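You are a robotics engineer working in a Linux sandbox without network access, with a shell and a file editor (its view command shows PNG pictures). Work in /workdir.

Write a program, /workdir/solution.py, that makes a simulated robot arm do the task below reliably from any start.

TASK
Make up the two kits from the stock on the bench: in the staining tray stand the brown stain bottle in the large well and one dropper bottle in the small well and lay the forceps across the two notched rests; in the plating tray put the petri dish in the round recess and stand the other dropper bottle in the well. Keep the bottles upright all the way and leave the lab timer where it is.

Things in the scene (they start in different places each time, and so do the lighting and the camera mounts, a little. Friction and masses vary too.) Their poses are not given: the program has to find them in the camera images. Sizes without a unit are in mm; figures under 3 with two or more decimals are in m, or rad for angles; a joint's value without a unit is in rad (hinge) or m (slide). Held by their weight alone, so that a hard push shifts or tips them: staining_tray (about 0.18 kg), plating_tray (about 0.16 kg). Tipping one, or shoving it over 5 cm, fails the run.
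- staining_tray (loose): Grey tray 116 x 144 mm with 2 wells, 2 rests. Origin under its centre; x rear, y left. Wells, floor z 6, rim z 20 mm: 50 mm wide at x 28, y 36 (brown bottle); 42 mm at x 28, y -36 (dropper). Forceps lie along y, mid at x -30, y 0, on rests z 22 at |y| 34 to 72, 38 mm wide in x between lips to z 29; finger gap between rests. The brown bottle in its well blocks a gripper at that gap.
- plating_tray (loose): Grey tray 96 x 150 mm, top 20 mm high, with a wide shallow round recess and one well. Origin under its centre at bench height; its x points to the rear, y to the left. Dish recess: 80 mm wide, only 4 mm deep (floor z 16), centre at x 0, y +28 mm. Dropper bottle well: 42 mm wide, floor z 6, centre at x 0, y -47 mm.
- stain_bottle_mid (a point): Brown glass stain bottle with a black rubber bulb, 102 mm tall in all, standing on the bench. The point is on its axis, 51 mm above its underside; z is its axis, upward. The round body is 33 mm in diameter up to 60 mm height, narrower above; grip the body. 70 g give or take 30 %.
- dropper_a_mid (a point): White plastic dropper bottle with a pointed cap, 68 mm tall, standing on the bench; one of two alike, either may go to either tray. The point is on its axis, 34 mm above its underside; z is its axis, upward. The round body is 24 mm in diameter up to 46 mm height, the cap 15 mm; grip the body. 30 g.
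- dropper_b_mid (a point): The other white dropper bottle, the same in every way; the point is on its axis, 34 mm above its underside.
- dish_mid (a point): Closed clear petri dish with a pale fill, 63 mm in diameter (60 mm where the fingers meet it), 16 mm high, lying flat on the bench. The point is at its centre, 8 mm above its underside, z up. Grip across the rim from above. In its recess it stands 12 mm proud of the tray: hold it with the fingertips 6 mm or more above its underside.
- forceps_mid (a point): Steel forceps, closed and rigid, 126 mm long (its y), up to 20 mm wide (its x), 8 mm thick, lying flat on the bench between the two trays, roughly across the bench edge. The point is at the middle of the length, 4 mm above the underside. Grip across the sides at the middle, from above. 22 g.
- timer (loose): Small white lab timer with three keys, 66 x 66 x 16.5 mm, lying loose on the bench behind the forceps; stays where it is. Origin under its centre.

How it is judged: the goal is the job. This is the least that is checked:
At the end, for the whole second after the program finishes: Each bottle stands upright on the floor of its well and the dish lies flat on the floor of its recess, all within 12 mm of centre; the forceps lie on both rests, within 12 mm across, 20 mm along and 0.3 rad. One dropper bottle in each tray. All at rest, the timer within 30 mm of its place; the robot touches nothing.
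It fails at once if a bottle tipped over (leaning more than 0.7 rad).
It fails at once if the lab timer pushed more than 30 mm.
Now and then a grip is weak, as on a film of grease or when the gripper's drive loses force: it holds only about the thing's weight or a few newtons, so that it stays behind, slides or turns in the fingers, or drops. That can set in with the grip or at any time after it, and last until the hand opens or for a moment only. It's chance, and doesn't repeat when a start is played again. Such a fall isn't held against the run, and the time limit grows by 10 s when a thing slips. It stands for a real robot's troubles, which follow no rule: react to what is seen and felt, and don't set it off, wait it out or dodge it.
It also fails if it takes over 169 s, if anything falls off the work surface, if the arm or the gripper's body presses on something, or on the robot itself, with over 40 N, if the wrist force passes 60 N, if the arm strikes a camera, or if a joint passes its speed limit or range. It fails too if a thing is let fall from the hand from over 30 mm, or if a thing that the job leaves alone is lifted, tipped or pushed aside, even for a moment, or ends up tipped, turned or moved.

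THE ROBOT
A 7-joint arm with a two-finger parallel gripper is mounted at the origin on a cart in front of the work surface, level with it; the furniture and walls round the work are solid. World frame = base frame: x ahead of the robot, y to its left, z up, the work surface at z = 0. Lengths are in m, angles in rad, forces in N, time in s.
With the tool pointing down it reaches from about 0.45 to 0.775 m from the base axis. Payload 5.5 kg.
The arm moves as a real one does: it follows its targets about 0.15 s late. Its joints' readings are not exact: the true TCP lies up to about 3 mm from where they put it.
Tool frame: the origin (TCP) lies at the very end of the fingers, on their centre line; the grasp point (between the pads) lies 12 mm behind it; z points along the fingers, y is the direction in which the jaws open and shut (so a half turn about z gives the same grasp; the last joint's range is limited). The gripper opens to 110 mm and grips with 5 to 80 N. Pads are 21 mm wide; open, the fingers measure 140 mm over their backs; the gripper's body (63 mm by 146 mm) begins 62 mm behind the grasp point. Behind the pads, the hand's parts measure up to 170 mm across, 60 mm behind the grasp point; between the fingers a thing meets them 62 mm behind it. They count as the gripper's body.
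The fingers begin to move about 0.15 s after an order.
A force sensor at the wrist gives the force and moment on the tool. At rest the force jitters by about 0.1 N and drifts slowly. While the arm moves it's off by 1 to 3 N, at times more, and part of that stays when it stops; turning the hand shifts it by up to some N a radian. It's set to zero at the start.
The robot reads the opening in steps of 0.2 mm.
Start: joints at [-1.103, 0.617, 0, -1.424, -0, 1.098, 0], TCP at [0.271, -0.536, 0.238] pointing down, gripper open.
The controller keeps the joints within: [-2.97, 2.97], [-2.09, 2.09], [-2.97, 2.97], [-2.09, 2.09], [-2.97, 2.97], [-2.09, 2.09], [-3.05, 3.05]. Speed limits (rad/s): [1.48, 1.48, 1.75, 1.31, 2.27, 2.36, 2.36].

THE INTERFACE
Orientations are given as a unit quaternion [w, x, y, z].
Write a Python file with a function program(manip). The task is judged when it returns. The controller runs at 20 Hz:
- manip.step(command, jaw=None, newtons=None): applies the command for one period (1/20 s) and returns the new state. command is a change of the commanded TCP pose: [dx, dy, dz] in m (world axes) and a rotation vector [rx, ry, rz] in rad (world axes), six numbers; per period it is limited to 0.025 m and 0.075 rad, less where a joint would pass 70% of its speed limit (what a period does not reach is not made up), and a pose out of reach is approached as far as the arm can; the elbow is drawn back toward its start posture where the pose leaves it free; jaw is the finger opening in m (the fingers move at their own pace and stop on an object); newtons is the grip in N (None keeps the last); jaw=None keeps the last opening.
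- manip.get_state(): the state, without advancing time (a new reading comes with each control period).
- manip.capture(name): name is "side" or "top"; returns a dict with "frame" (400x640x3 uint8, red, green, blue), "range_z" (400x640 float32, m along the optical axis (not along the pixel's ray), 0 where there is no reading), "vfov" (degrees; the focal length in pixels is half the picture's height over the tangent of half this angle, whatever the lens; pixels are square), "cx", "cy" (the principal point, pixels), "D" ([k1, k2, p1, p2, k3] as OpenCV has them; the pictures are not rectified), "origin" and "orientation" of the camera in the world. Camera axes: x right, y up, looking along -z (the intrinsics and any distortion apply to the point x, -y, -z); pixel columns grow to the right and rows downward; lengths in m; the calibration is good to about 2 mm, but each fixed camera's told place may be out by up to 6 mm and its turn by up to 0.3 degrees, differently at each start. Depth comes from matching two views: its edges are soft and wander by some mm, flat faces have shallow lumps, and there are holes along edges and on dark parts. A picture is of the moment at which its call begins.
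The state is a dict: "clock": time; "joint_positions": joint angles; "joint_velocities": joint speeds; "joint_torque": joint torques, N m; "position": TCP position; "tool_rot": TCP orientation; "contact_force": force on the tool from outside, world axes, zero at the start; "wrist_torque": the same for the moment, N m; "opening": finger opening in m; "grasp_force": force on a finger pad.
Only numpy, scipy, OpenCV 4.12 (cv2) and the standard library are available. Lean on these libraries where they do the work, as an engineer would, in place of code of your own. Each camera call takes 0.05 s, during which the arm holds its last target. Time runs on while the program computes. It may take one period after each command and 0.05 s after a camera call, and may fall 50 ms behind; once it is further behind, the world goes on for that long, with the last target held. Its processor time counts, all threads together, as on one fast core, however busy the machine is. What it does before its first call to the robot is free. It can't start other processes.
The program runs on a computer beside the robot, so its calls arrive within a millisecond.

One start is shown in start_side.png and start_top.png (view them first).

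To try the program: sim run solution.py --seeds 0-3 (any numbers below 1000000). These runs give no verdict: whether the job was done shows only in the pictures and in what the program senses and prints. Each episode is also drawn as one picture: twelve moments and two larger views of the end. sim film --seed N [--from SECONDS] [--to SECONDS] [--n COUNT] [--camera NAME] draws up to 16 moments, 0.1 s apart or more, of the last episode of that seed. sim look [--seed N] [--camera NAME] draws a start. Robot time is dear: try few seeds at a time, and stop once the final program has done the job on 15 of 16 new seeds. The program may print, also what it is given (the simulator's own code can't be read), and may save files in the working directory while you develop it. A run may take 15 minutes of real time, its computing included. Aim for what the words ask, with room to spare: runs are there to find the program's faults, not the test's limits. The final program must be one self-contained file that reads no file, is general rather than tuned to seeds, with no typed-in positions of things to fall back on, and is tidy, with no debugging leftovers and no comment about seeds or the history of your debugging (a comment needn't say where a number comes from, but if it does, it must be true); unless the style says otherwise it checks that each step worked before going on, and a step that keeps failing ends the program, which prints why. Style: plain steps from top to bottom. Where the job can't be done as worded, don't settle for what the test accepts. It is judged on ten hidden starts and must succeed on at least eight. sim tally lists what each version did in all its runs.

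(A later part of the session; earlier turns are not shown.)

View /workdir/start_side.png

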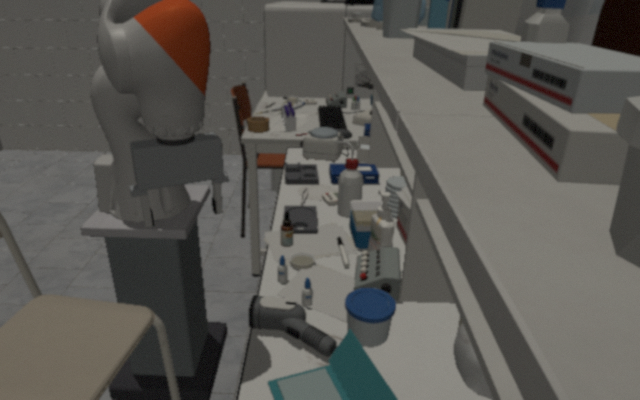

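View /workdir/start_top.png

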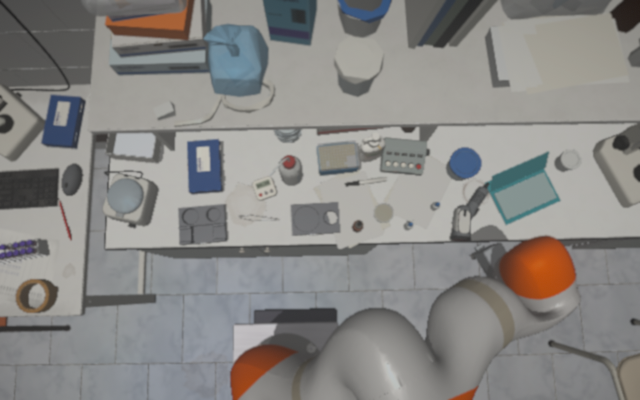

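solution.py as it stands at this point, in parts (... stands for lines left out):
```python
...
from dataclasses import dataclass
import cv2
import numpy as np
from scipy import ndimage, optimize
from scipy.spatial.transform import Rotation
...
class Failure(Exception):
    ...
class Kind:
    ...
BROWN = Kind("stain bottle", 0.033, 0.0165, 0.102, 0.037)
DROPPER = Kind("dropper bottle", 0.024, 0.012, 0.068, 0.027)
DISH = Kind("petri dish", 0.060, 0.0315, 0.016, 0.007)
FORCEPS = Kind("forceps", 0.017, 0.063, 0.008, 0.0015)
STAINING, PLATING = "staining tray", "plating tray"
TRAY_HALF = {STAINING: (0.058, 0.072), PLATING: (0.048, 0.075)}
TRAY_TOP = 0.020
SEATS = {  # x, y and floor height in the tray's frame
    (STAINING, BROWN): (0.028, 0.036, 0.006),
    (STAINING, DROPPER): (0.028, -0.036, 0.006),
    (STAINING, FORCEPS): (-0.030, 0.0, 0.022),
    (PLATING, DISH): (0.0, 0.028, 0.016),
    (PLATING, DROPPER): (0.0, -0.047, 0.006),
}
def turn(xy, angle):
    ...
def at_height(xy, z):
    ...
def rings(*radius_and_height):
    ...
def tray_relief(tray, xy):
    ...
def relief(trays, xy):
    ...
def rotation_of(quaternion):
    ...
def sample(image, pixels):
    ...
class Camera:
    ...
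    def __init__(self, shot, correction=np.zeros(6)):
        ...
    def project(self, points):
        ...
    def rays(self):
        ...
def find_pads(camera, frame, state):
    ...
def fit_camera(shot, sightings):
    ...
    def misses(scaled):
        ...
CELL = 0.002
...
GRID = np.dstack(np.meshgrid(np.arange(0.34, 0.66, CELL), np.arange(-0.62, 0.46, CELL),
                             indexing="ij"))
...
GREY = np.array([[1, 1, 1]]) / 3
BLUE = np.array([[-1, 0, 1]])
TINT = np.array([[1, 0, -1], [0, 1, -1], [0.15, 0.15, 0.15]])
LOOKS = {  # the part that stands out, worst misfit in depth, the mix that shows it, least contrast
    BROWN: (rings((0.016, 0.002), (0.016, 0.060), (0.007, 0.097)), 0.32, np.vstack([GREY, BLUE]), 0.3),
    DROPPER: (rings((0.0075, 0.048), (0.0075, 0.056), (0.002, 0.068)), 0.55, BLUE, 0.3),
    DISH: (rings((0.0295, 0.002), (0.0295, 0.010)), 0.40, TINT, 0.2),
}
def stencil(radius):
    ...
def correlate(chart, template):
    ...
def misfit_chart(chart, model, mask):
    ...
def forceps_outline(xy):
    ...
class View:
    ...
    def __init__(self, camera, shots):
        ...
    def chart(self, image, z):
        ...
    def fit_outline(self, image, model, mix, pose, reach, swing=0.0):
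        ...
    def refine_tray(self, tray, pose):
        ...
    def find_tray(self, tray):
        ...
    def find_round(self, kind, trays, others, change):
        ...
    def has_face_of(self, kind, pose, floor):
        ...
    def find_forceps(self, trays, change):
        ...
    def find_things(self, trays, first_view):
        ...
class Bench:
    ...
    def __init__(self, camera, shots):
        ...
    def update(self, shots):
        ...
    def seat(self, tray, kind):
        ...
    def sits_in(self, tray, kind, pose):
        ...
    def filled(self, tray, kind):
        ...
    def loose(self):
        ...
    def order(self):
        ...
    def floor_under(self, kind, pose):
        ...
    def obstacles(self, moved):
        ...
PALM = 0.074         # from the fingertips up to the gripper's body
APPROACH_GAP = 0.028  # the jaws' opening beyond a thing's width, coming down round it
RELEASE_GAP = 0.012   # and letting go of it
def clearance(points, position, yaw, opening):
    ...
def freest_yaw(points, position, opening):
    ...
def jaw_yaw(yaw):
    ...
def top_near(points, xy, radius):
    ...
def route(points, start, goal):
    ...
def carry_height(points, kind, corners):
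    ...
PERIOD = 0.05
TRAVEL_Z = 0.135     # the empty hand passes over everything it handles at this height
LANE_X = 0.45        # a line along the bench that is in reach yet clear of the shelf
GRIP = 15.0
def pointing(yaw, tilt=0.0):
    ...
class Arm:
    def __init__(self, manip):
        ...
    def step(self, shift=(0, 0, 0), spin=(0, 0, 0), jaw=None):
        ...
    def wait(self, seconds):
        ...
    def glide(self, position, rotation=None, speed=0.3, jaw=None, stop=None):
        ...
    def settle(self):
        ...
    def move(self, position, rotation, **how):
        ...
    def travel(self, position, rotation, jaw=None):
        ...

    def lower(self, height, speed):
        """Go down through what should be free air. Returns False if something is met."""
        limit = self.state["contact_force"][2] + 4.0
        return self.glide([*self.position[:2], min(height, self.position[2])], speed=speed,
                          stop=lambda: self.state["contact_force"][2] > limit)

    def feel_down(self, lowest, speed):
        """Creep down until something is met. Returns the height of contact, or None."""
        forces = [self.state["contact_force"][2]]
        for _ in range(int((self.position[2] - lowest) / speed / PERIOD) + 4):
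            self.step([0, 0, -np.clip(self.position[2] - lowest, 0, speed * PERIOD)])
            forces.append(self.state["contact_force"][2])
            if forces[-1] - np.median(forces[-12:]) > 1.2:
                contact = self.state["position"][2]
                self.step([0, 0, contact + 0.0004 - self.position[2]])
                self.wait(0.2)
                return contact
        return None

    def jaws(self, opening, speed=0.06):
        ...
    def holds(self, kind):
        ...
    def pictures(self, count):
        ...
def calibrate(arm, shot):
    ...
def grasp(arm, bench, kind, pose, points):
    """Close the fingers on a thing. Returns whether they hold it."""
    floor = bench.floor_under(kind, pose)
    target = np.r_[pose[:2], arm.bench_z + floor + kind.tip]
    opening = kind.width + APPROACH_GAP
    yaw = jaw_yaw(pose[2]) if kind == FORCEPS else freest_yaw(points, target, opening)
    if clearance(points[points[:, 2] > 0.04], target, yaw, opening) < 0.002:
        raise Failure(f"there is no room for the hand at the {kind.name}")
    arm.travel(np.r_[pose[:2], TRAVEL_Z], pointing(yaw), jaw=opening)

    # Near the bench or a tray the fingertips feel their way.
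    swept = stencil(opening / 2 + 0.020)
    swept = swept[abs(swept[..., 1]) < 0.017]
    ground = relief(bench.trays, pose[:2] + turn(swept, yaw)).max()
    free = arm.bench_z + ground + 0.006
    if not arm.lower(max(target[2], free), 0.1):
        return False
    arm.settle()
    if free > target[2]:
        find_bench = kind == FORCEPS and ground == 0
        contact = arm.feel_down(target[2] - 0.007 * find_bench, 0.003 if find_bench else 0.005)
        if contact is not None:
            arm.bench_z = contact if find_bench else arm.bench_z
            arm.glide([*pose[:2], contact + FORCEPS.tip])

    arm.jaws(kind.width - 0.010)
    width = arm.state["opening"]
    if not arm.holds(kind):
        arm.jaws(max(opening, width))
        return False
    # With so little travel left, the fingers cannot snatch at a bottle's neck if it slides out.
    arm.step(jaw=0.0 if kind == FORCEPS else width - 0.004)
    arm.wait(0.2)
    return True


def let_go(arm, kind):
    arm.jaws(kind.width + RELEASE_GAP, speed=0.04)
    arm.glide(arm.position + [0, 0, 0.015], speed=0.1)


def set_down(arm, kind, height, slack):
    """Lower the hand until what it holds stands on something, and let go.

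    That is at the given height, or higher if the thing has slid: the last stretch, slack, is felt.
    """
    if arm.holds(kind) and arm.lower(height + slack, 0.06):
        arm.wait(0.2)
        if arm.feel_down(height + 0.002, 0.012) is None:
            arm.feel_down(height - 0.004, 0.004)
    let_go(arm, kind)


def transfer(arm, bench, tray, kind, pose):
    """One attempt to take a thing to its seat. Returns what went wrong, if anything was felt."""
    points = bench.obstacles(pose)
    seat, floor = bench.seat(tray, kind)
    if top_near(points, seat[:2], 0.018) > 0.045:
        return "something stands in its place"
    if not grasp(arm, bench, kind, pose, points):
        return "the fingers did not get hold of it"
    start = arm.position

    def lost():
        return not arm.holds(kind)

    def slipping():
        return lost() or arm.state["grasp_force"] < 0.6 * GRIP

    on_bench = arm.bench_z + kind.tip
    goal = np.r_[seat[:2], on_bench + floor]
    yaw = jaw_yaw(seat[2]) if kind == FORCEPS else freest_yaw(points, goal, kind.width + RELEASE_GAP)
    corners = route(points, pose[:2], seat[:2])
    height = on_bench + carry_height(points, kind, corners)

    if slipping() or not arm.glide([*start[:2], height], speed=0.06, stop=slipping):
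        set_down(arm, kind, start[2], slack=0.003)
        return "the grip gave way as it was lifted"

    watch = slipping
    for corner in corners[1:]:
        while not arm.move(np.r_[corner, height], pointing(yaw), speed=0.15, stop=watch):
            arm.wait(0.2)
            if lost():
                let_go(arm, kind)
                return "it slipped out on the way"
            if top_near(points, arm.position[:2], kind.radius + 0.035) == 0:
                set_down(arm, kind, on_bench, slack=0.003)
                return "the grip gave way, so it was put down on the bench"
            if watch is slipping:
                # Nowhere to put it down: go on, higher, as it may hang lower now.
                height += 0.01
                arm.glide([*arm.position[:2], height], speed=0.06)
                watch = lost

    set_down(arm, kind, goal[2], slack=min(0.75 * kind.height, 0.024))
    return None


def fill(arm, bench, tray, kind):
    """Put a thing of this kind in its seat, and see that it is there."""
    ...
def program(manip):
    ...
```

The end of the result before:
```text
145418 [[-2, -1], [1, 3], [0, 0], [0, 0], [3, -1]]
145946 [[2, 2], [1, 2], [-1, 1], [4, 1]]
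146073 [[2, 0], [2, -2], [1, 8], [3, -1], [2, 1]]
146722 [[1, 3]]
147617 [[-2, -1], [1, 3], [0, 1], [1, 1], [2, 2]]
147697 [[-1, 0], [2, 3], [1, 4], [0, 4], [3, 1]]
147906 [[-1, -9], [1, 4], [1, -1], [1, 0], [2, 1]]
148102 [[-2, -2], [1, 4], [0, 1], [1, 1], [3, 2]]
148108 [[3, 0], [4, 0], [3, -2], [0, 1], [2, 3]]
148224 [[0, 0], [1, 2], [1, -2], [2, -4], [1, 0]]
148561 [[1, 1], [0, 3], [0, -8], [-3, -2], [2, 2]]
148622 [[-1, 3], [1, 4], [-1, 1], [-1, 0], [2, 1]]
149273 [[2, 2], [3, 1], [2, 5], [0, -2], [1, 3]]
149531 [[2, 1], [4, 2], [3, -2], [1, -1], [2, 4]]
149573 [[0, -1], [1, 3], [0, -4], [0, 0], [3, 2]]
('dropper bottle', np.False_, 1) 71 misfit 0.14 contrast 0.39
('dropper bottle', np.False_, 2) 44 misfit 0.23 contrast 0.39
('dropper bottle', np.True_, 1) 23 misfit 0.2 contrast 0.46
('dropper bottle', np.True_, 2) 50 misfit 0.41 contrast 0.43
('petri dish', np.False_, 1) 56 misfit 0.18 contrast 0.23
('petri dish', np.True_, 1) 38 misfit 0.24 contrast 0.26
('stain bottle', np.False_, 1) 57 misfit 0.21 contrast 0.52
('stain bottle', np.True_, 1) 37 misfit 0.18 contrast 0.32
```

```bash
cd /workdir; sim run solution.py --seeds 300-307 | grep -v "^    The .* is in the\|printed:"
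```

```text
seed 300: ran (120.88 s, 3.38 s of it while the program computed)
  peaks (forces smoothed over 0.04 s; joint_speed as a share of its limit): {'wrist_N': 15.45, 'joint_speed': 0.52}
    Both kits are made up.
seed 301: ran (120.75 s, 3.55 s of it while the program computed)
  peaks (forces smoothed over 0.04 s; joint_speed as a share of its limit): {'wrist_N': 16.24, 'joint_speed': 0.52}
    Both kits are made up.
seed 302: ran (118.99 s, 3.59 s of it while the program computed)
  peaks (forces smoothed over 0.04 s; joint_speed as a share of its limit): {'wrist_N': 12.0, 'joint_speed': 0.52}
    Both kits are made up.
seed 303: ran (116.25 s, 3.6 s of it while the program computed)
  peaks (forces smoothed over 0.04 s; joint_speed as a share of its limit): {'wrist_N': 14.23, 'joint_speed': 0.52}
    Both kits are made up.
seed 304: ran (117.63 s, 3.48 s of it while the program computed)
  peaks (forces smoothed over 0.04 s; joint_speed as a share of its limit): {'wrist_N': 16.23, 'joint_speed': 0.53}
    Both kits are made up.
seed 305: ran (123.32 s, 3.42 s of it while the program computed)
  peaks (forces smoothed over 0.04 s; joint_speed as a share of its limit): {'wrist_N': 16.59, 'joint_speed': 0.52}
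    Both kits are made up.
seed 306: ran (134.02 s, 3.87 s of it while the program computed)
  peaks (forces smoothed over 0.04 s; joint_speed as a share of its limit): {'wrist_N': 43.87, 'joint_speed': 0.52}
    The petri dish is not yet in the plating tray: the grip gave way as it was lifted.
    Both kits are made up.
seed 307: ran (128.44 s, 3.99 s of it while the program computed)
  peaks (forces smoothed over 0.04 s; joint_speed as a share of its limit): {'wrist_N': 15.37, 'joint_speed': 0.52}
    The dropper bottle is not yet in the staining tray: the grip gave way as it was lifted.
    Both kits are made up.
seed 300 drawn, picture: /workdir/pics/film_70_300.png
seed 301 drawn, picture: /workdir/pics/film_70_301.png
seed 302 drawn, picture: /workdir/pics/film_70_302.png
seed 303 drawn, picture: /workdir/pics/film_70_303.png
seed 304 drawn, picture: /workdir/pics/film_70_304.png
seed 305 drawn, picture: /workdir/pics/film_70_305.png
seed 306 drawn, picture: /workdir/pics/film_70_306.png
seed 307 drawn, picture: /workdir/pics/film_70_307.png
8 run
```

View /workdir/pics/film_70_306.png

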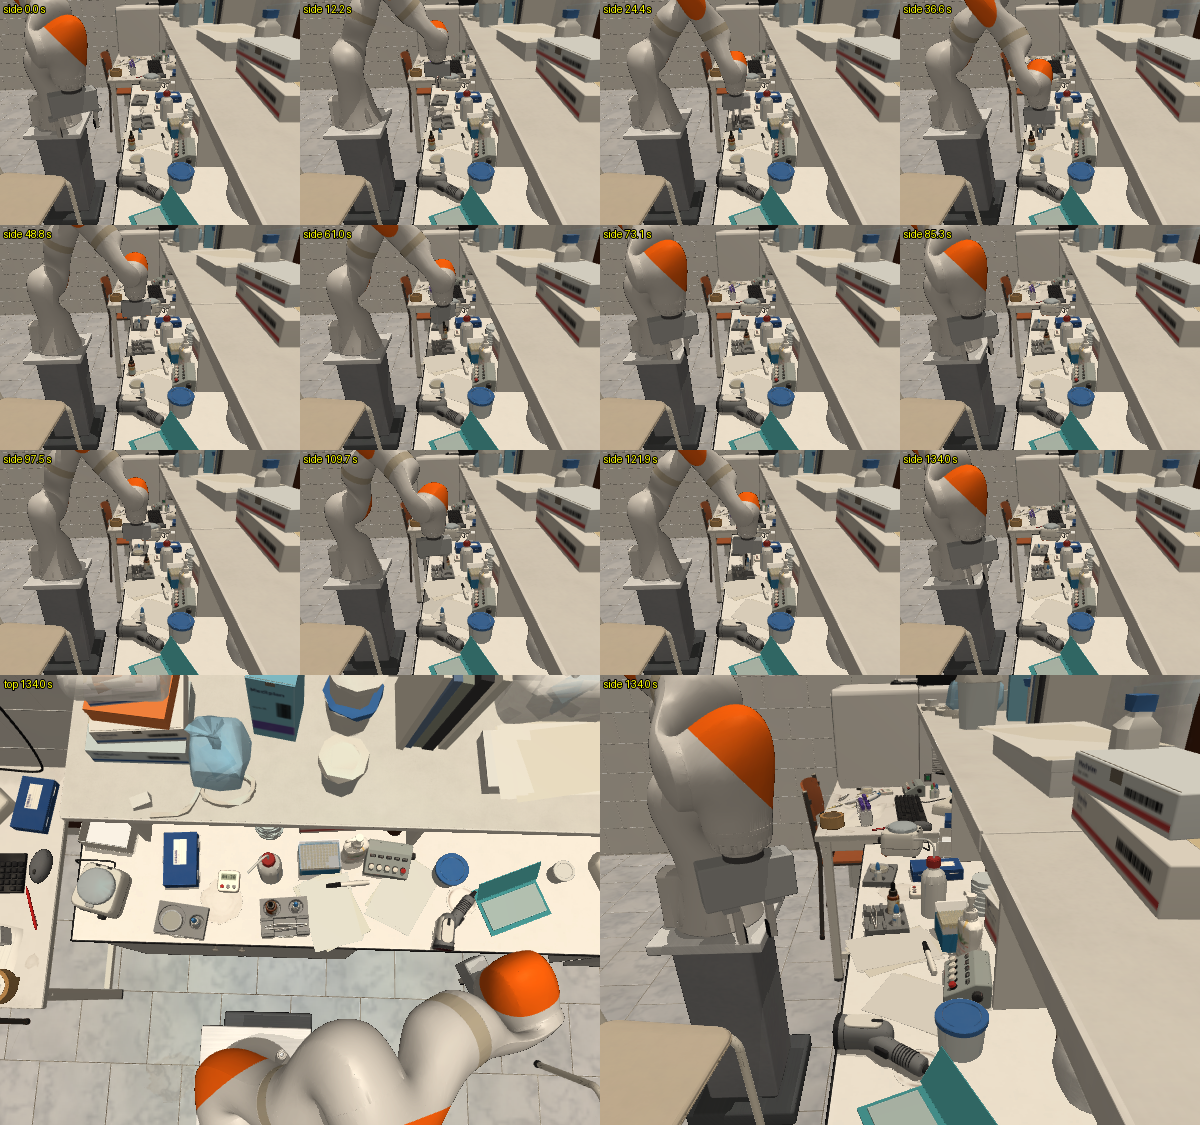

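```bash
cd /workdir; sim film --seed 306 --from 77.8 --to 81.6 --n 16 --camera side; python3 -c "
import cv2,glob,os
f=max(glob.glob('pics/part_*_306.png'),key=os.path.getmtime);a=cv2.imread(f);print(f,a.shape)
h,w=a.shape[0]//4,a.shape[1]//4
import numpy as np
T=[cv2.resize(a[i*h+int(h*.5):i*h+int(h*.78),j*w+int(w*.36):j*w+int(w*.6)],(440,360),interpolation=cv2.INTER_CUBIC) for i in range(4) for j in range(4)]
cv2.imwrite('pics/m.png',np.vstack([np.hstack(T[i:i+4]) for i in range(0,16,4)]))"
```

View /workdir/pics/m.png

```text
picture: /workdir/pics/part_2_306.png
pics/part_2_306.png (900, 1200, 3)
```

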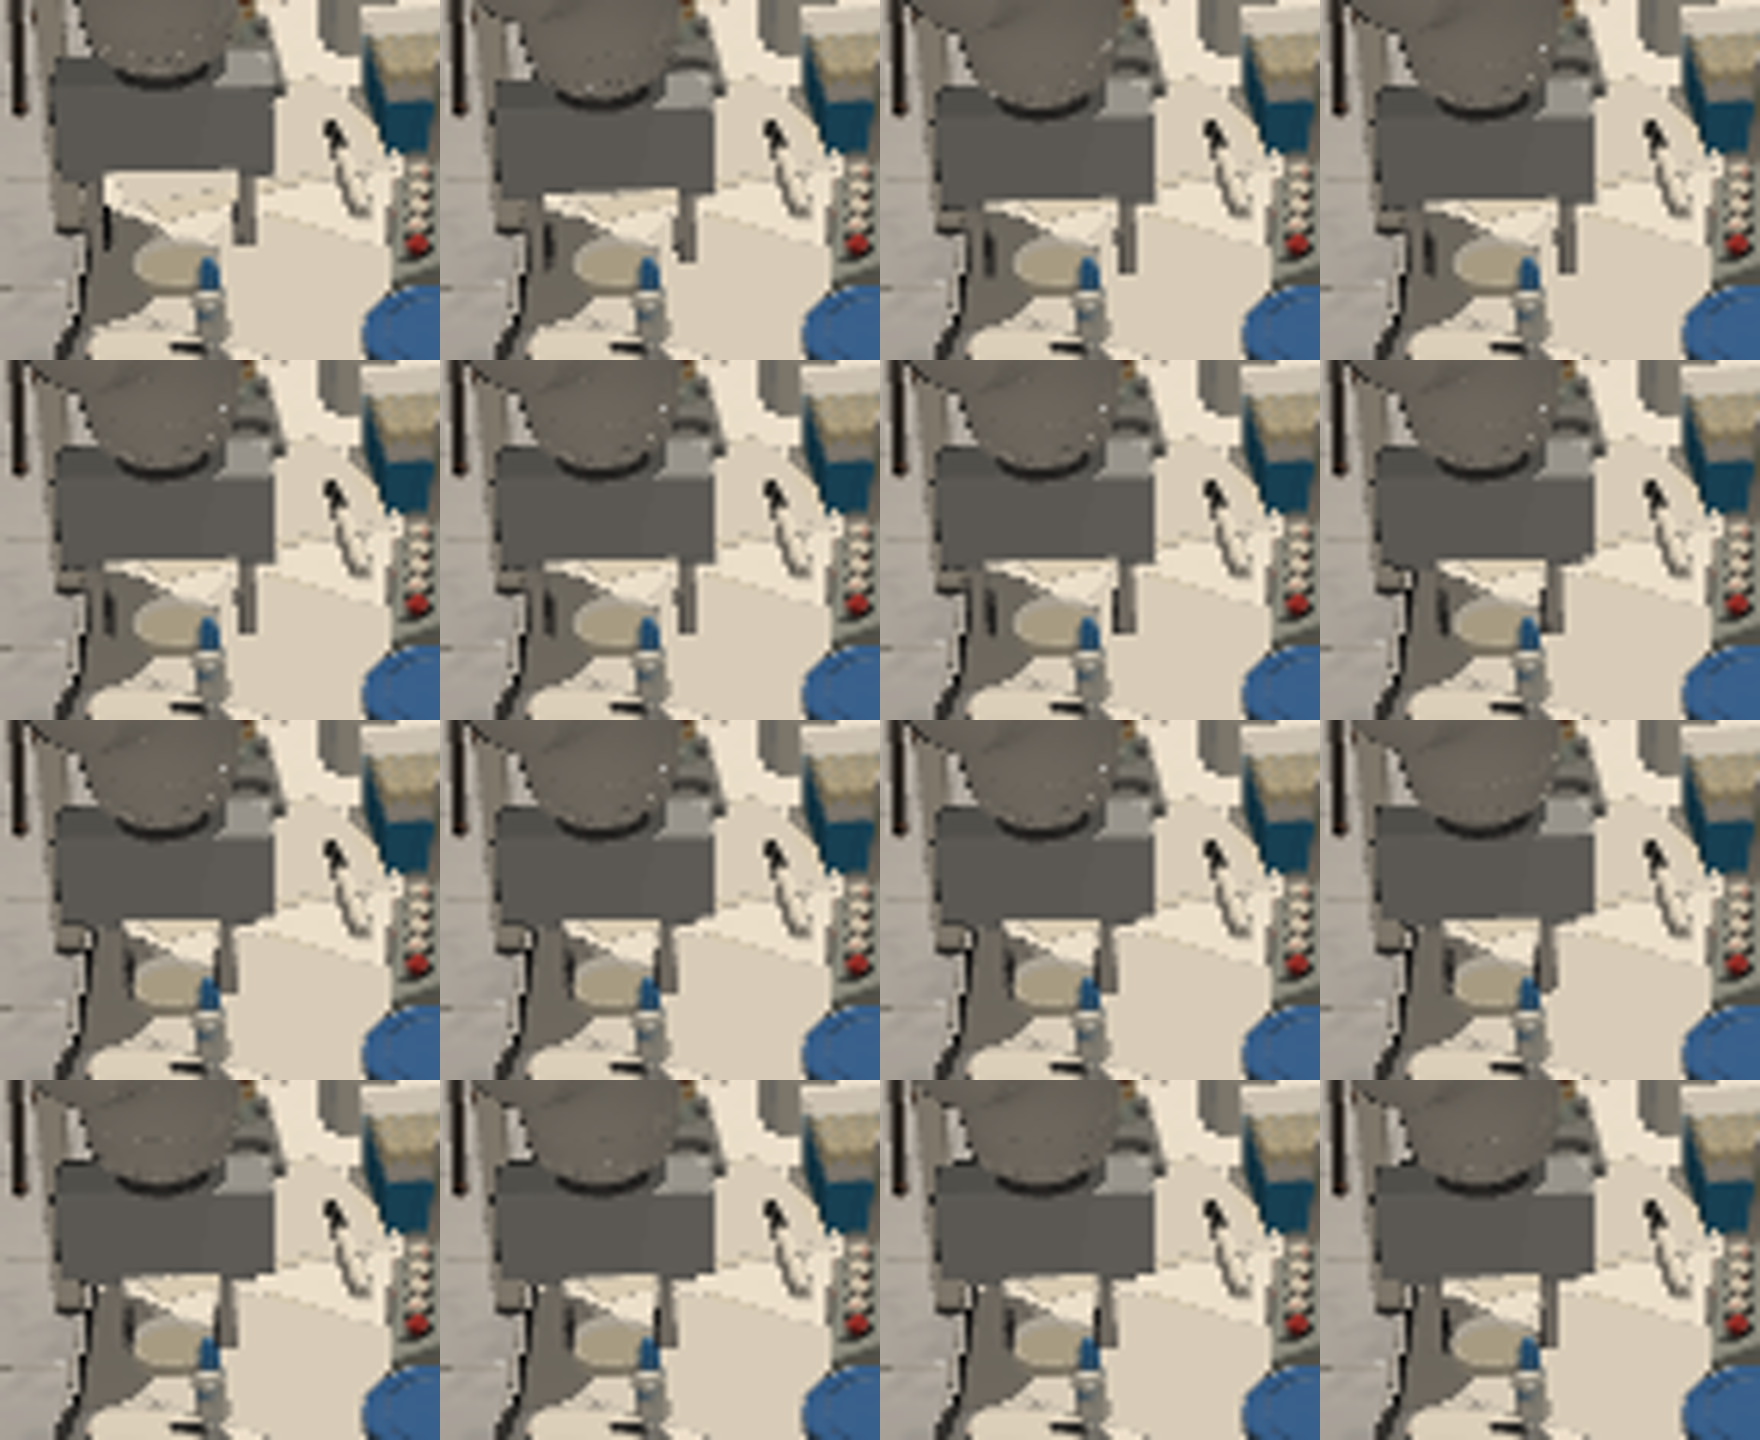

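```bash
cd /workdir; python3 - <<'E'
s=open('p2.py').read()
a=s.index("def set_down("); b=s.index("def transfer(")
s=s[:a]+'''def set_down(arm, kind, height):
    """Lower the hand until what it holds stands on something, and let go.

    That is at the given height, or higher if the thing has slid in the fingers, so the hand
    creeps through all the stretch by which it can have slid.
    """
    def lost():
        return not arm.holds(kind)

    creep_from = height + min(0.75 * kind.height, 0.024)
    if not lost() and arm.position[2] > creep_from:
        arm.glide([*arm.position[:2], creep_from], speed=0.06, stop=lost)
        arm.wait(0.2)
    if arm.feel_down(height + 0.002, 0.008, stop=lost) is None:
        arm.feel_down(height - 0.004, 0.004, stop=lost)
    let_go(arm, kind)


'''+s[b:]
s=s.replace('''        set_down(arm, kind, start[2], slack=0.003)''','''        arm.wait(0.2)
        set_down(arm, kind, start[2])''').replace("on_bench, slack=0.003)","on_bench)").replace(", slack=min(0.75 * kind.height, 0.024))",")")
s=s.replace("def feel_down(self, lowest, speed):","def feel_down(self, lowest, speed, stop=None):").replace('''PERIOD) + 4):
''','''PERIOD) + 4):
            if stop and stop():
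                break
''')
open('p2.py','w').write(s)
s=open('hook.py').read().replace("height, slack)","height)")
open('hook.py','w').write(s)
E
cat p1.py p2.py > solution.py; sed -n '/^# -* the arm/,$p' solution.py
```

```text
# ---------------------------------------------------------------- the arm

PERIOD = 0.05
TRAVEL_Z = 0.135     # the empty hand passes over everything it handles at this height
LANE_X = 0.45        # a line along the bench that is in reach yet clear of the shelf
GRIP = 15.0


def pointing(yaw, tilt=0.0):
    """Tool pointing down with the jaws along x, tilted about the jaws' line, then yawed."""
    down = Rotation.from_matrix([[0, 1, 0], [1, 0, 0], [0, 0, -1]])
    return Rotation.from_euler("xz", [tilt, yaw]) * down


class Arm:
    def __init__(self, manip):
        self.manip = manip
        self.state = manip.get_state()
        self.position = self.state["position"].copy()      # as commanded
        self.rotation = rotation_of(self.state["tool_rot"])
        self.home = self.position.copy(), self.rotation
        self.bench_z = 0.0     # what the arm reads with its fingertips on the bench

    def step(self, shift=(0, 0, 0), spin=(0, 0, 0), jaw=None):
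        self.state = self.manip.step(np.r_[shift, spin].astype(float), jaw, GRIP)
        self.position = self.position + shift
        self.rotation = Rotation.from_rotvec(spin) * self.rotation

    def wait(self, seconds):
        for _ in range(round(seconds / PERIOD)):
            self.step()

    def glide(self, position, rotation=None, speed=0.3, jaw=None, stop=None):
        """Straight move with soft ends. If stop() turns true it brakes and returns False."""
        shift = np.asarray(position) - self.position
        spin = np.zeros(3) if rotation is None else (rotation * self.rotation.inv()).as_rotvec()
        seconds = max(np.linalg.norm(shift) / speed, np.linalg.norm(spin) / 0.9)
        shares = np.convolve(np.ones(int(seconds / PERIOD) + 1), np.hanning(11)[1:-1])
        for share in shares / shares.sum():
            self.step(shift * share, spin * share, jaw)
            if stop and stop():
                for fade in (0.7, 0.4, 0.2):
                    self.step(shift * share * fade, spin * share * fade)
                return False
        return True

    def settle(self):
        """Wait for the arm to come to rest, and take its pose as the commanded one."""
        self.wait(0.25)
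        for _ in range(20):
            if abs(self.state["joint_velocities"]).max() < 0.01:
                break
            self.step()
        self.position = self.state["position"].copy()
        self.rotation = rotation_of(self.state["tool_rot"])

    def move(self, position, rotation, **how):
        """Glide, then make up for whatever the joints' speed limits cut off."""
        for tolerance in (0.001, 0.001, 0.003):
            if not self.glide(position, rotation, **how):
                return False
            self.settle()
            if (np.linalg.norm(self.position - position) < tolerance
                    and (rotation * self.rotation.inv()).magnitude() < 0.01):
                return True
        raise Failure(f"the arm cannot reach {np.round(position, 3)}")

    def travel(self, position, rotation, jaw=None):
        """Take the empty hand up and over to a pose, keeping its distance from the base."""
        if self.position[2] < TRAVEL_Z - 0.001:
            self.glide([*self.position[:2], TRAVEL_Z], speed=0.2)
        corner = np.array([LANE_X, -0.28, TRAVEL_Z + 0.01])
        if max(self.position[1], position[1]) > -0.2 > min(self.position[1], position[1]):
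            half = Rotation.from_rotvec((rotation * self.rotation.inv()).as_rotvec() / 2)
            self.glide(corner, half * self.rotation, jaw=jaw)
        self.move(position, rotation, jaw=jaw)

    def lower(self, height, speed):
        """Go down through what should be free air. Returns False if something is met."""
        limit = self.state["contact_force"][2] + 4.0
        return self.glide([*self.position[:2], min(height, self.position[2])], speed=speed,
                          stop=lambda: self.state["contact_force"][2] > limit)

    def feel_down(self, lowest, speed, stop=None):
        """Creep down until something is met. Returns the height of contact, or None."""
        forces = [self.state["contact_force"][2]]
        for _ in range(int((self.position[2] - lowest) / speed / PERIOD) + 4):
            if stop and stop():
                break
            self.step([0, 0, -np.clip(self.position[2] - lowest, 0, speed * PERIOD)])
            forces.append(self.state["contact_force"][2])
            if forces[-1] - np.median(forces[-12:]) > 1.2:
                contact = self.state["position"][2]
                self.step([0, 0, contact + 0.0004 - self.position[2]])
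                self.wait(0.2)
                return contact
        return None

    def jaws(self, opening, speed=0.06):
        """Move the fingers gently; they stop on what is between them."""
        start = self.state["opening"]
        for width in np.linspace(start, opening, int(abs(opening - start) / speed / PERIOD) + 2):
            self.step(jaw=width)
        self.wait(0.3)

    def holds(self, kind):
        return self.state["grasp_force"] > 0.1 and abs(self.state["opening"] - kind.width) < 0.006

    def pictures(self, count):
        return [self.manip.capture("top") for _ in range(count)]


# ---------------------------------------------------------------- the steps

def calibrate(arm, shot):
    """Show the shut fingers to the top camera along the bench, and fit the camera's pose."""
    told = Camera(shot)
    arm.glide([LANE_X - 0.02, -0.32, 0.19], pointing(0.15, 0.45), jaw=0.0)
    sightings = []
    for y in np.linspace(-0.3, 0.21, 7):
        arm.glide([LANE_X, y, 0.14], pointing(0.15, 0.9), speed=0.2)
        arm.settle()
        sightings.append(find_pads(told, arm.pictures(1)[0]["frame"], arm.state))
    arm.glide([LANE_X, 0.1, 0.15], pointing(0.0))
    sightings = [s for s in sightings if s is not None]
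    if len(sightings) < 4:
        raise Failure("the top camera does not see the fingers")
    camera, misses = fit_camera(shot, sightings)
    if np.median(misses) > 1.0:
        raise Failure("the sightings of the fingers do not agree")
    return camera


def grasp(arm, bench, kind, pose, points):
    """Close the fingers on a thing. Returns whether they hold it."""
    floor = bench.floor_under(kind, pose)
    target = np.r_[pose[:2], arm.bench_z + floor + kind.tip]
    opening = kind.width + APPROACH_GAP
    yaw = jaw_yaw(pose[2]) if kind == FORCEPS else freest_yaw(points, target, opening)
    if clearance(points[points[:, 2] > 0.04], target, yaw, opening) < 0.002:
        raise Failure(f"there is no room for the hand at the {kind.name}")
    arm.travel(np.r_[pose[:2], TRAVEL_Z], pointing(yaw), jaw=opening)

    # Near the bench or a tray the fingertips feel their way.
    swept = stencil(opening / 2 + 0.020)
    swept = swept[abs(swept[..., 1]) < 0.017]
    ground = relief(bench.trays, pose[:2] + turn(swept, yaw)).max()
    free = arm.bench_z + ground + 0.006
    if not arm.lower(max(target[2], free), 0.1):
        return False
    arm.settle()
    if free > target[2]:
        find_bench = kind == FORCEPS and ground == 0
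        contact = arm.feel_down(target[2] - 0.007 * find_bench, 0.003 if find_bench else 0.005)
        if contact is not None:
            arm.bench_z = contact if find_bench else arm.bench_z
            arm.glide([*pose[:2], contact + FORCEPS.tip])

    arm.jaws(kind.width - 0.010)
    width = arm.state["opening"]
    if not arm.holds(kind):
        arm.jaws(max(opening, width))
        return False
    # With so little travel left, the fingers cannot snatch at a bottle's neck if it slides out.
    arm.step(jaw=0.0 if kind == FORCEPS else width - 0.004)
    arm.wait(0.2)
    return True


def let_go(arm, kind):
    arm.jaws(kind.width + RELEASE_GAP, speed=0.04)
    arm.glide(arm.position + [0, 0, 0.015], speed=0.1)


def set_down(arm, kind, height):
    """Lower the hand until what it holds stands on something, and let go.

    That is at the given height, or higher if the thing has slid in the fingers, so the hand
    creeps through all the stretch by which it can have slid.
    """
    def lost():
        return not arm.holds(kind)

    creep_from = height + min(0.75 * kind.height, 0.024)
    if not lost() and arm.position[2] > creep_from:
        arm.glide([*arm.position[:2], creep_from], speed=0.06, stop=lost)
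        arm.wait(0.2)
    if arm.feel_down(height + 0.002, 0.008, stop=lost) is None:
        arm.feel_down(height - 0.004, 0.004, stop=lost)
    let_go(arm, kind)


def transfer(arm, bench, tray, kind, pose):
    """One attempt to take a thing to its seat. Returns what went wrong, if anything was felt."""
    points = bench.obstacles(pose)
    seat, floor = bench.seat(tray, kind)
    if top_near(points, seat[:2], 0.018) > 0.045:
        return "something stands in its place"
    if not grasp(arm, bench, kind, pose, points):
        return "the fingers did not get hold of it"
    start = arm.position

    def lost():
        return not arm.holds(kind)

    def slipping():
        return lost() or arm.state["grasp_force"] < 0.6 * GRIP

    on_bench = arm.bench_z + kind.tip
    goal = np.r_[seat[:2], on_bench + floor]
    yaw = jaw_yaw(seat[2]) if kind == FORCEPS else freest_yaw(points, goal, kind.width + RELEASE_GAP)
    corners = route(points, pose[:2], seat[:2])
    height = on_bench + carry_height(points, kind, corners)

    if slipping() or not arm.glide([*start[:2], height], speed=0.06, stop=slipping):
        arm.wait(0.2)
        set_down(arm, kind, start[2])
        return "the grip gave way as it was lifted"

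    watch = slipping
    for corner in corners[1:]:
        while not arm.move(np.r_[corner, height], pointing(yaw), speed=0.15, stop=watch):
            arm.wait(0.2)
            if lost():
                let_go(arm, kind)
                return "it slipped out on the way"
            if top_near(points, arm.position[:2], kind.radius + 0.035) == 0:
                set_down(arm, kind, on_bench)
                return "the grip gave way, so it was put down on the bench"
            if watch is slipping:
                # Nowhere to put it down: go on, higher, as it may hang lower now.
                height += 0.01
                arm.glide([*arm.position[:2], height], speed=0.06)
                watch = lost

    set_down(arm, kind, goal[2])
    return None


def fill(arm, bench, tray, kind):
    """Put a thing of this kind in its seat, and see that it is there."""
    for _ in range(4):
        poses = [pose for k, pose in bench.loose() if k == kind]
        if poses:
            trouble = transfer(arm, bench, tray, kind, poses[0])
        else:
            trouble = "it is not to be seen standing or lying as it should"
        arm.travel(*arm.home)      # from there the arm hides nothing on the bench
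        bench.update(arm.pictures(5))
        if bench.filled(tray, kind):
            print(f"The {kind.name} is in the {tray}.")
            return
        trouble = trouble or "it is not seen in its place"
        print(f"The {kind.name} is not yet in the {tray}: {trouble}.")
    raise Failure(f"the {kind.name} could not be put in the {tray}: {trouble}")


def program(manip):
    arm = Arm(manip)
    try:
        # 1. Picture the bench while the arm is out of the way.
        shots = arm.pictures(6)

        # 2. Tie the camera to the arm, then find the trays and the stock in those pictures.
        camera = calibrate(arm, shots[0])
        bench = Bench(camera, shots)

        # 3. Fill the five seats, checking each with the camera.
        for tray, kind in bench.order():
            fill(arm, bench, tray, kind)

        # 4. The last look must show all five still in place.
        for tray, kind in SEATS:
            if not bench.filled(tray, kind):
                raise Failure(f"the {kind.name} is no longer seen in the {tray}")
        print("Both kits are made up.")
    except Failure as why:
        print(f"Stopped: {why}.")
```

```bash
cd /workdir; python3 - <<'E'
s=open('p2.py').read()
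s=s.replace('''        return self.state["grasp_force"] > 0.1 and abs(self.state["opening"] - kind.width) < 0.006
''','''        """Whether something of this kind's width stops the fingers short of their target."""
        opening = self.state["opening"]
        return opening > self.jaw + 0.002 and abs(opening - kind.width) < 0.006
''').replace('''        self.position = self.position + shift
''','''        self.jaw = self.jaw if jaw is None else jaw
        self.position = self.position + shift
''').replace('''        self.home = self''','''        self.jaw = self.state["opening"]
        self.home = self''').replace('''        self.position = self.state["position"].copy()      # as commanded
''','''        # Position, rotation and jaw are as commanded; the state has them as measured.
        self.position = self.state["position"].copy()
''')
open('p2.py','w').write(s)
E
cat p1.py p2.py > solution.py; sim run solution.py --seeds 400-407 | grep -v "^    The .* is in the\|printed:"
```

```text
seed 400: ran (121.13 s, 3.48 s of it while the program computed)
  peaks (forces smoothed over 0.04 s; joint_speed as a share of its limit): {'wrist_N': 15.76, 'joint_speed': 0.52}
    Both kits are made up.
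seed 401: ran (122.94 s, 3.39 s of it while the program computed)
  peaks (forces smoothed over 0.04 s; joint_speed as a share of its limit): {'wrist_N': 17.17, 'joint_speed': 0.52}
    Both kits are made up.
seed 402: ran (121.52 s, 3.42 s of it while the program computed)
  peaks (forces smoothed over 0.04 s; joint_speed as a share of its limit): {'wrist_N': 15.96, 'joint_speed': 0.52}
    Both kits are made up.
seed 403: ran (143.04 s, 3.94 s of it while the program computed)
  peaks (forces smoothed over 0.04 s; joint_speed as a share of its limit): {'wrist_N': 15.64, 'joint_speed': 0.52}
    The dropper bottle is not yet in the staining tray: the grip gave way, so it was put down on the bench.
    Both kits are made up.
seed 404: ran (122.92 s, 3.48 s of it while the program computed)
  peaks (forces smoothed over 0.04 s; joint_speed as a share of its limit): {'wrist_N': 14.43, 'joint_speed': 0.53}
    Both kits are made up.
seed 405: ran (124.37 s, 3.38 s of it while the program computed)
  peaks (forces smoothed over 0.04 s; joint_speed as a share of its limit): {'wrist_N': 12.82, 'joint_speed': 0.54}
    Both kits are made up.
seed 406: ran (122.54 s, 3.34 s of it while the program computed)
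  peaks (forces smoothed over 0.04 s; joint_speed as a share of its limit): {'wrist_N': 14.95, 'joint_speed': 0.52}
    Both kits are made up.
seed 407: ran (120.23 s, 3.48 s of it while the program computed)
  peaks (forces smoothed over 0.04 s; joint_speed as a share of its limit): {'wrist_N': 15.02, 'joint_speed': 0.52}
    Both kits are made up.
seed 400 drawn, picture: /workdir/pics/film_78_400.png
seed 401 drawn, picture: /workdir/pics/film_78_401.png
seed 402 drawn, picture: /workdir/pics/film_78_402.png
seed 403 drawn, picture: /workdir/pics/film_78_403.png
seed 404 drawn, picture: /workdir/pics/film_78_404.png
seed 405 drawn, picture: /workdir/pics/film_78_405.png
seed 406 drawn, picture: /workdir/pics/film_78_406.png
seed 407 drawn, picture: /workdir/pics/film_78_407.png
8 run
```

```bash
cd /workdir; sim run solution.py --seeds 408-415 | grep -v "^    The .* is in the\|printed:"; sim tally | tail -2; python3 - <<'E'
import cv2,glob,numpy as np
T=[]
for s in range(400,416):
    a=cv2.imread(glob.glob(f'pics/film_*_{s}.png')[0]); t=cv2.resize(a[850:960,130:350],None,fx=2.7,fy=2.7,interpolation=cv2.INTER_CUBIC); cv2.putText(t,str(s),(5,20),0,.7,(0,0,255),2); T.append(t)
T+=[T[0]*0]*2
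cv2.imwrite('pics/m.png',np.vstack([np.hstack(T[i:i+3]) for i in range(0,18,3)]))
E
```

View /workdir/pics/m.png

```text
seed 408: ran (120.27 s, 3.32 s of it while the program computed)
  peaks (forces smoothed over 0.04 s; joint_speed as a share of its limit): {'wrist_N': 14.62, 'joint_speed': 0.52}
    Both kits are made up.
seed 409: ran (120.63 s, 3.43 s of it while the program computed)
  peaks (forces smoothed over 0.04 s; joint_speed as a share of its limit): {'wrist_N': 14.24, 'joint_speed': 0.52}
    Both kits are made up.
seed 410: ran (121.83 s, 3.48 s of it while the program computed)
  peaks (forces smoothed over 0.04 s; joint_speed as a share of its limit): {'wrist_N': 14.32, 'joint_speed': 0.52}
    Both kits are made up.
seed 411: ran (132.47 s, 3.92 s of it while the program computed)
  peaks (forces smoothed over 0.04 s; joint_speed as a share of its limit): {'wrist_N': 16.47, 'joint_speed': 0.53}
    The dropper bottle is not yet in the plating tray: the grip gave way as it was lifted.
    Both kits are made up.
seed 412: ran (119.87 s, 3.42 s of it while the program computed)
  peaks (forces smoothed over 0.04 s; joint_speed as a share of its limit): {'wrist_N': 15.29, 'joint_speed': 0.53}
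    Both kits are made up.
seed 413: ran (122.53 s, 3.33 s of it while the program computed)
  peaks (forces smoothed over 0.04 s; joint_speed as a share of its limit): {'wrist_N': 17.31, 'joint_speed': 0.52}
    Both kits are made up.
seed 414: ran (120.36 s, 3.36 s of it while the program computed)
  peaks (forces smoothed over 0.04 s; joint_speed as a share of its limit): {'wrist_N': 14.13, 'joint_speed': 0.52}
    Both kits are made up.
seed 415: ran (124.03 s, 3.48 s of it while the program computed)
  peaks (forces smoothed over 0.04 s; joint_speed as a share of its limit): {'wrist_N': 14.53, 'joint_speed': 0.52}
    Both kits are made up.
seed 408 drawn, picture: /workdir/pics/film_86_408.png
seed 409 drawn, picture: /workdir/pics/film_86_409.png
seed 410 drawn, picture: /workdir/pics/film_86_410.png
seed 411 drawn, picture: /workdir/pics/film_86_411.png
seed 412 drawn, picture: /workdir/pics/film_86_412.png
seed 413 drawn, picture: /workdir/pics/film_86_413.png
seed 414 drawn, picture: /workdir/pics/film_86_414.png
seed 415 drawn, picture: /workdir/pics/film_86_415.png
8 run
version 12, solution.py: 8 runs, on seeds 300-307; peak wrist force 44 N, highest fall 0 mm, largest shift of a thing to be left alone 0 mm
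version 13, solution.py as it stands: 16 runs, on seeds 400-415; peak wrist force 17 N, highest fall 2 mm, largest shift of a thing to be left alone 0 mm
```

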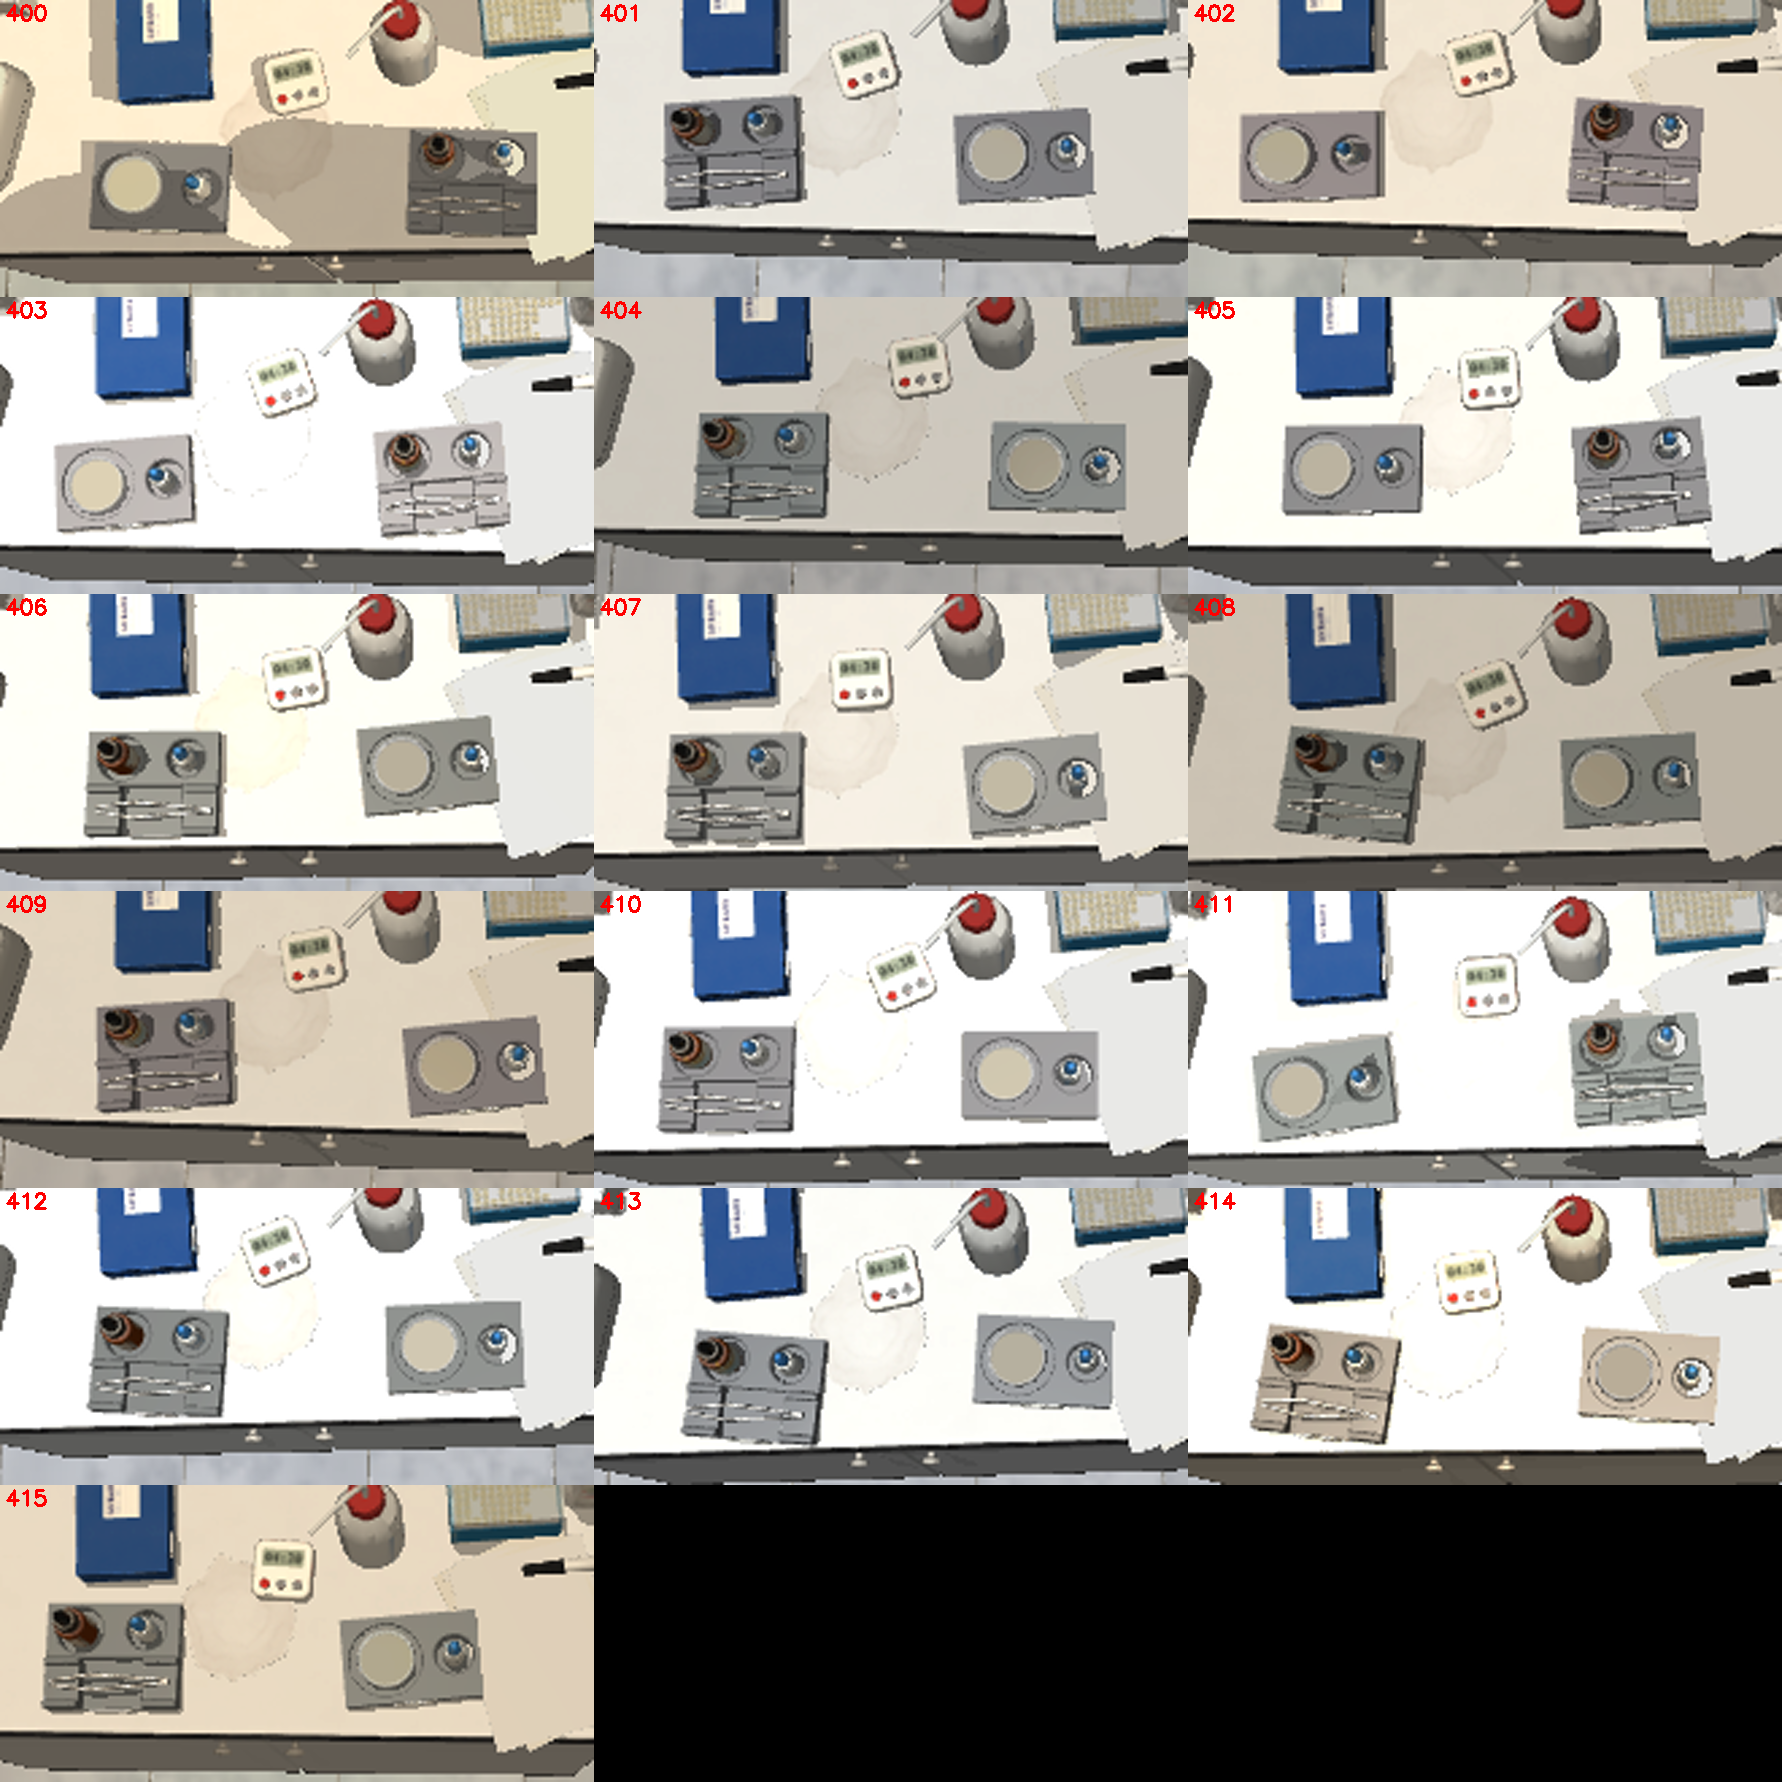

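```bash
cd /workdir; mkdir -p scratch; mv p1.py p2.py hook.py dev.py ex.py grab.py view.py v2.py v3.py t?.py tr.py o.txt data scratch/; rm -rf __pycache__; grep -nE "open\(|pickle|dbg|seed" solution.py; ls; sim tally | tail -1
```

```text
pics
scratch
solution.py
start_side.png
start_top.png
version 13, solution.py as it stands: 16 runs, on seeds 400-415; peak wrist force 17 N, highest fall 2 mm, largest shift of a thing to be left alone 0 mm
mv: cannot stat 'tr.py': No such file or directory
```

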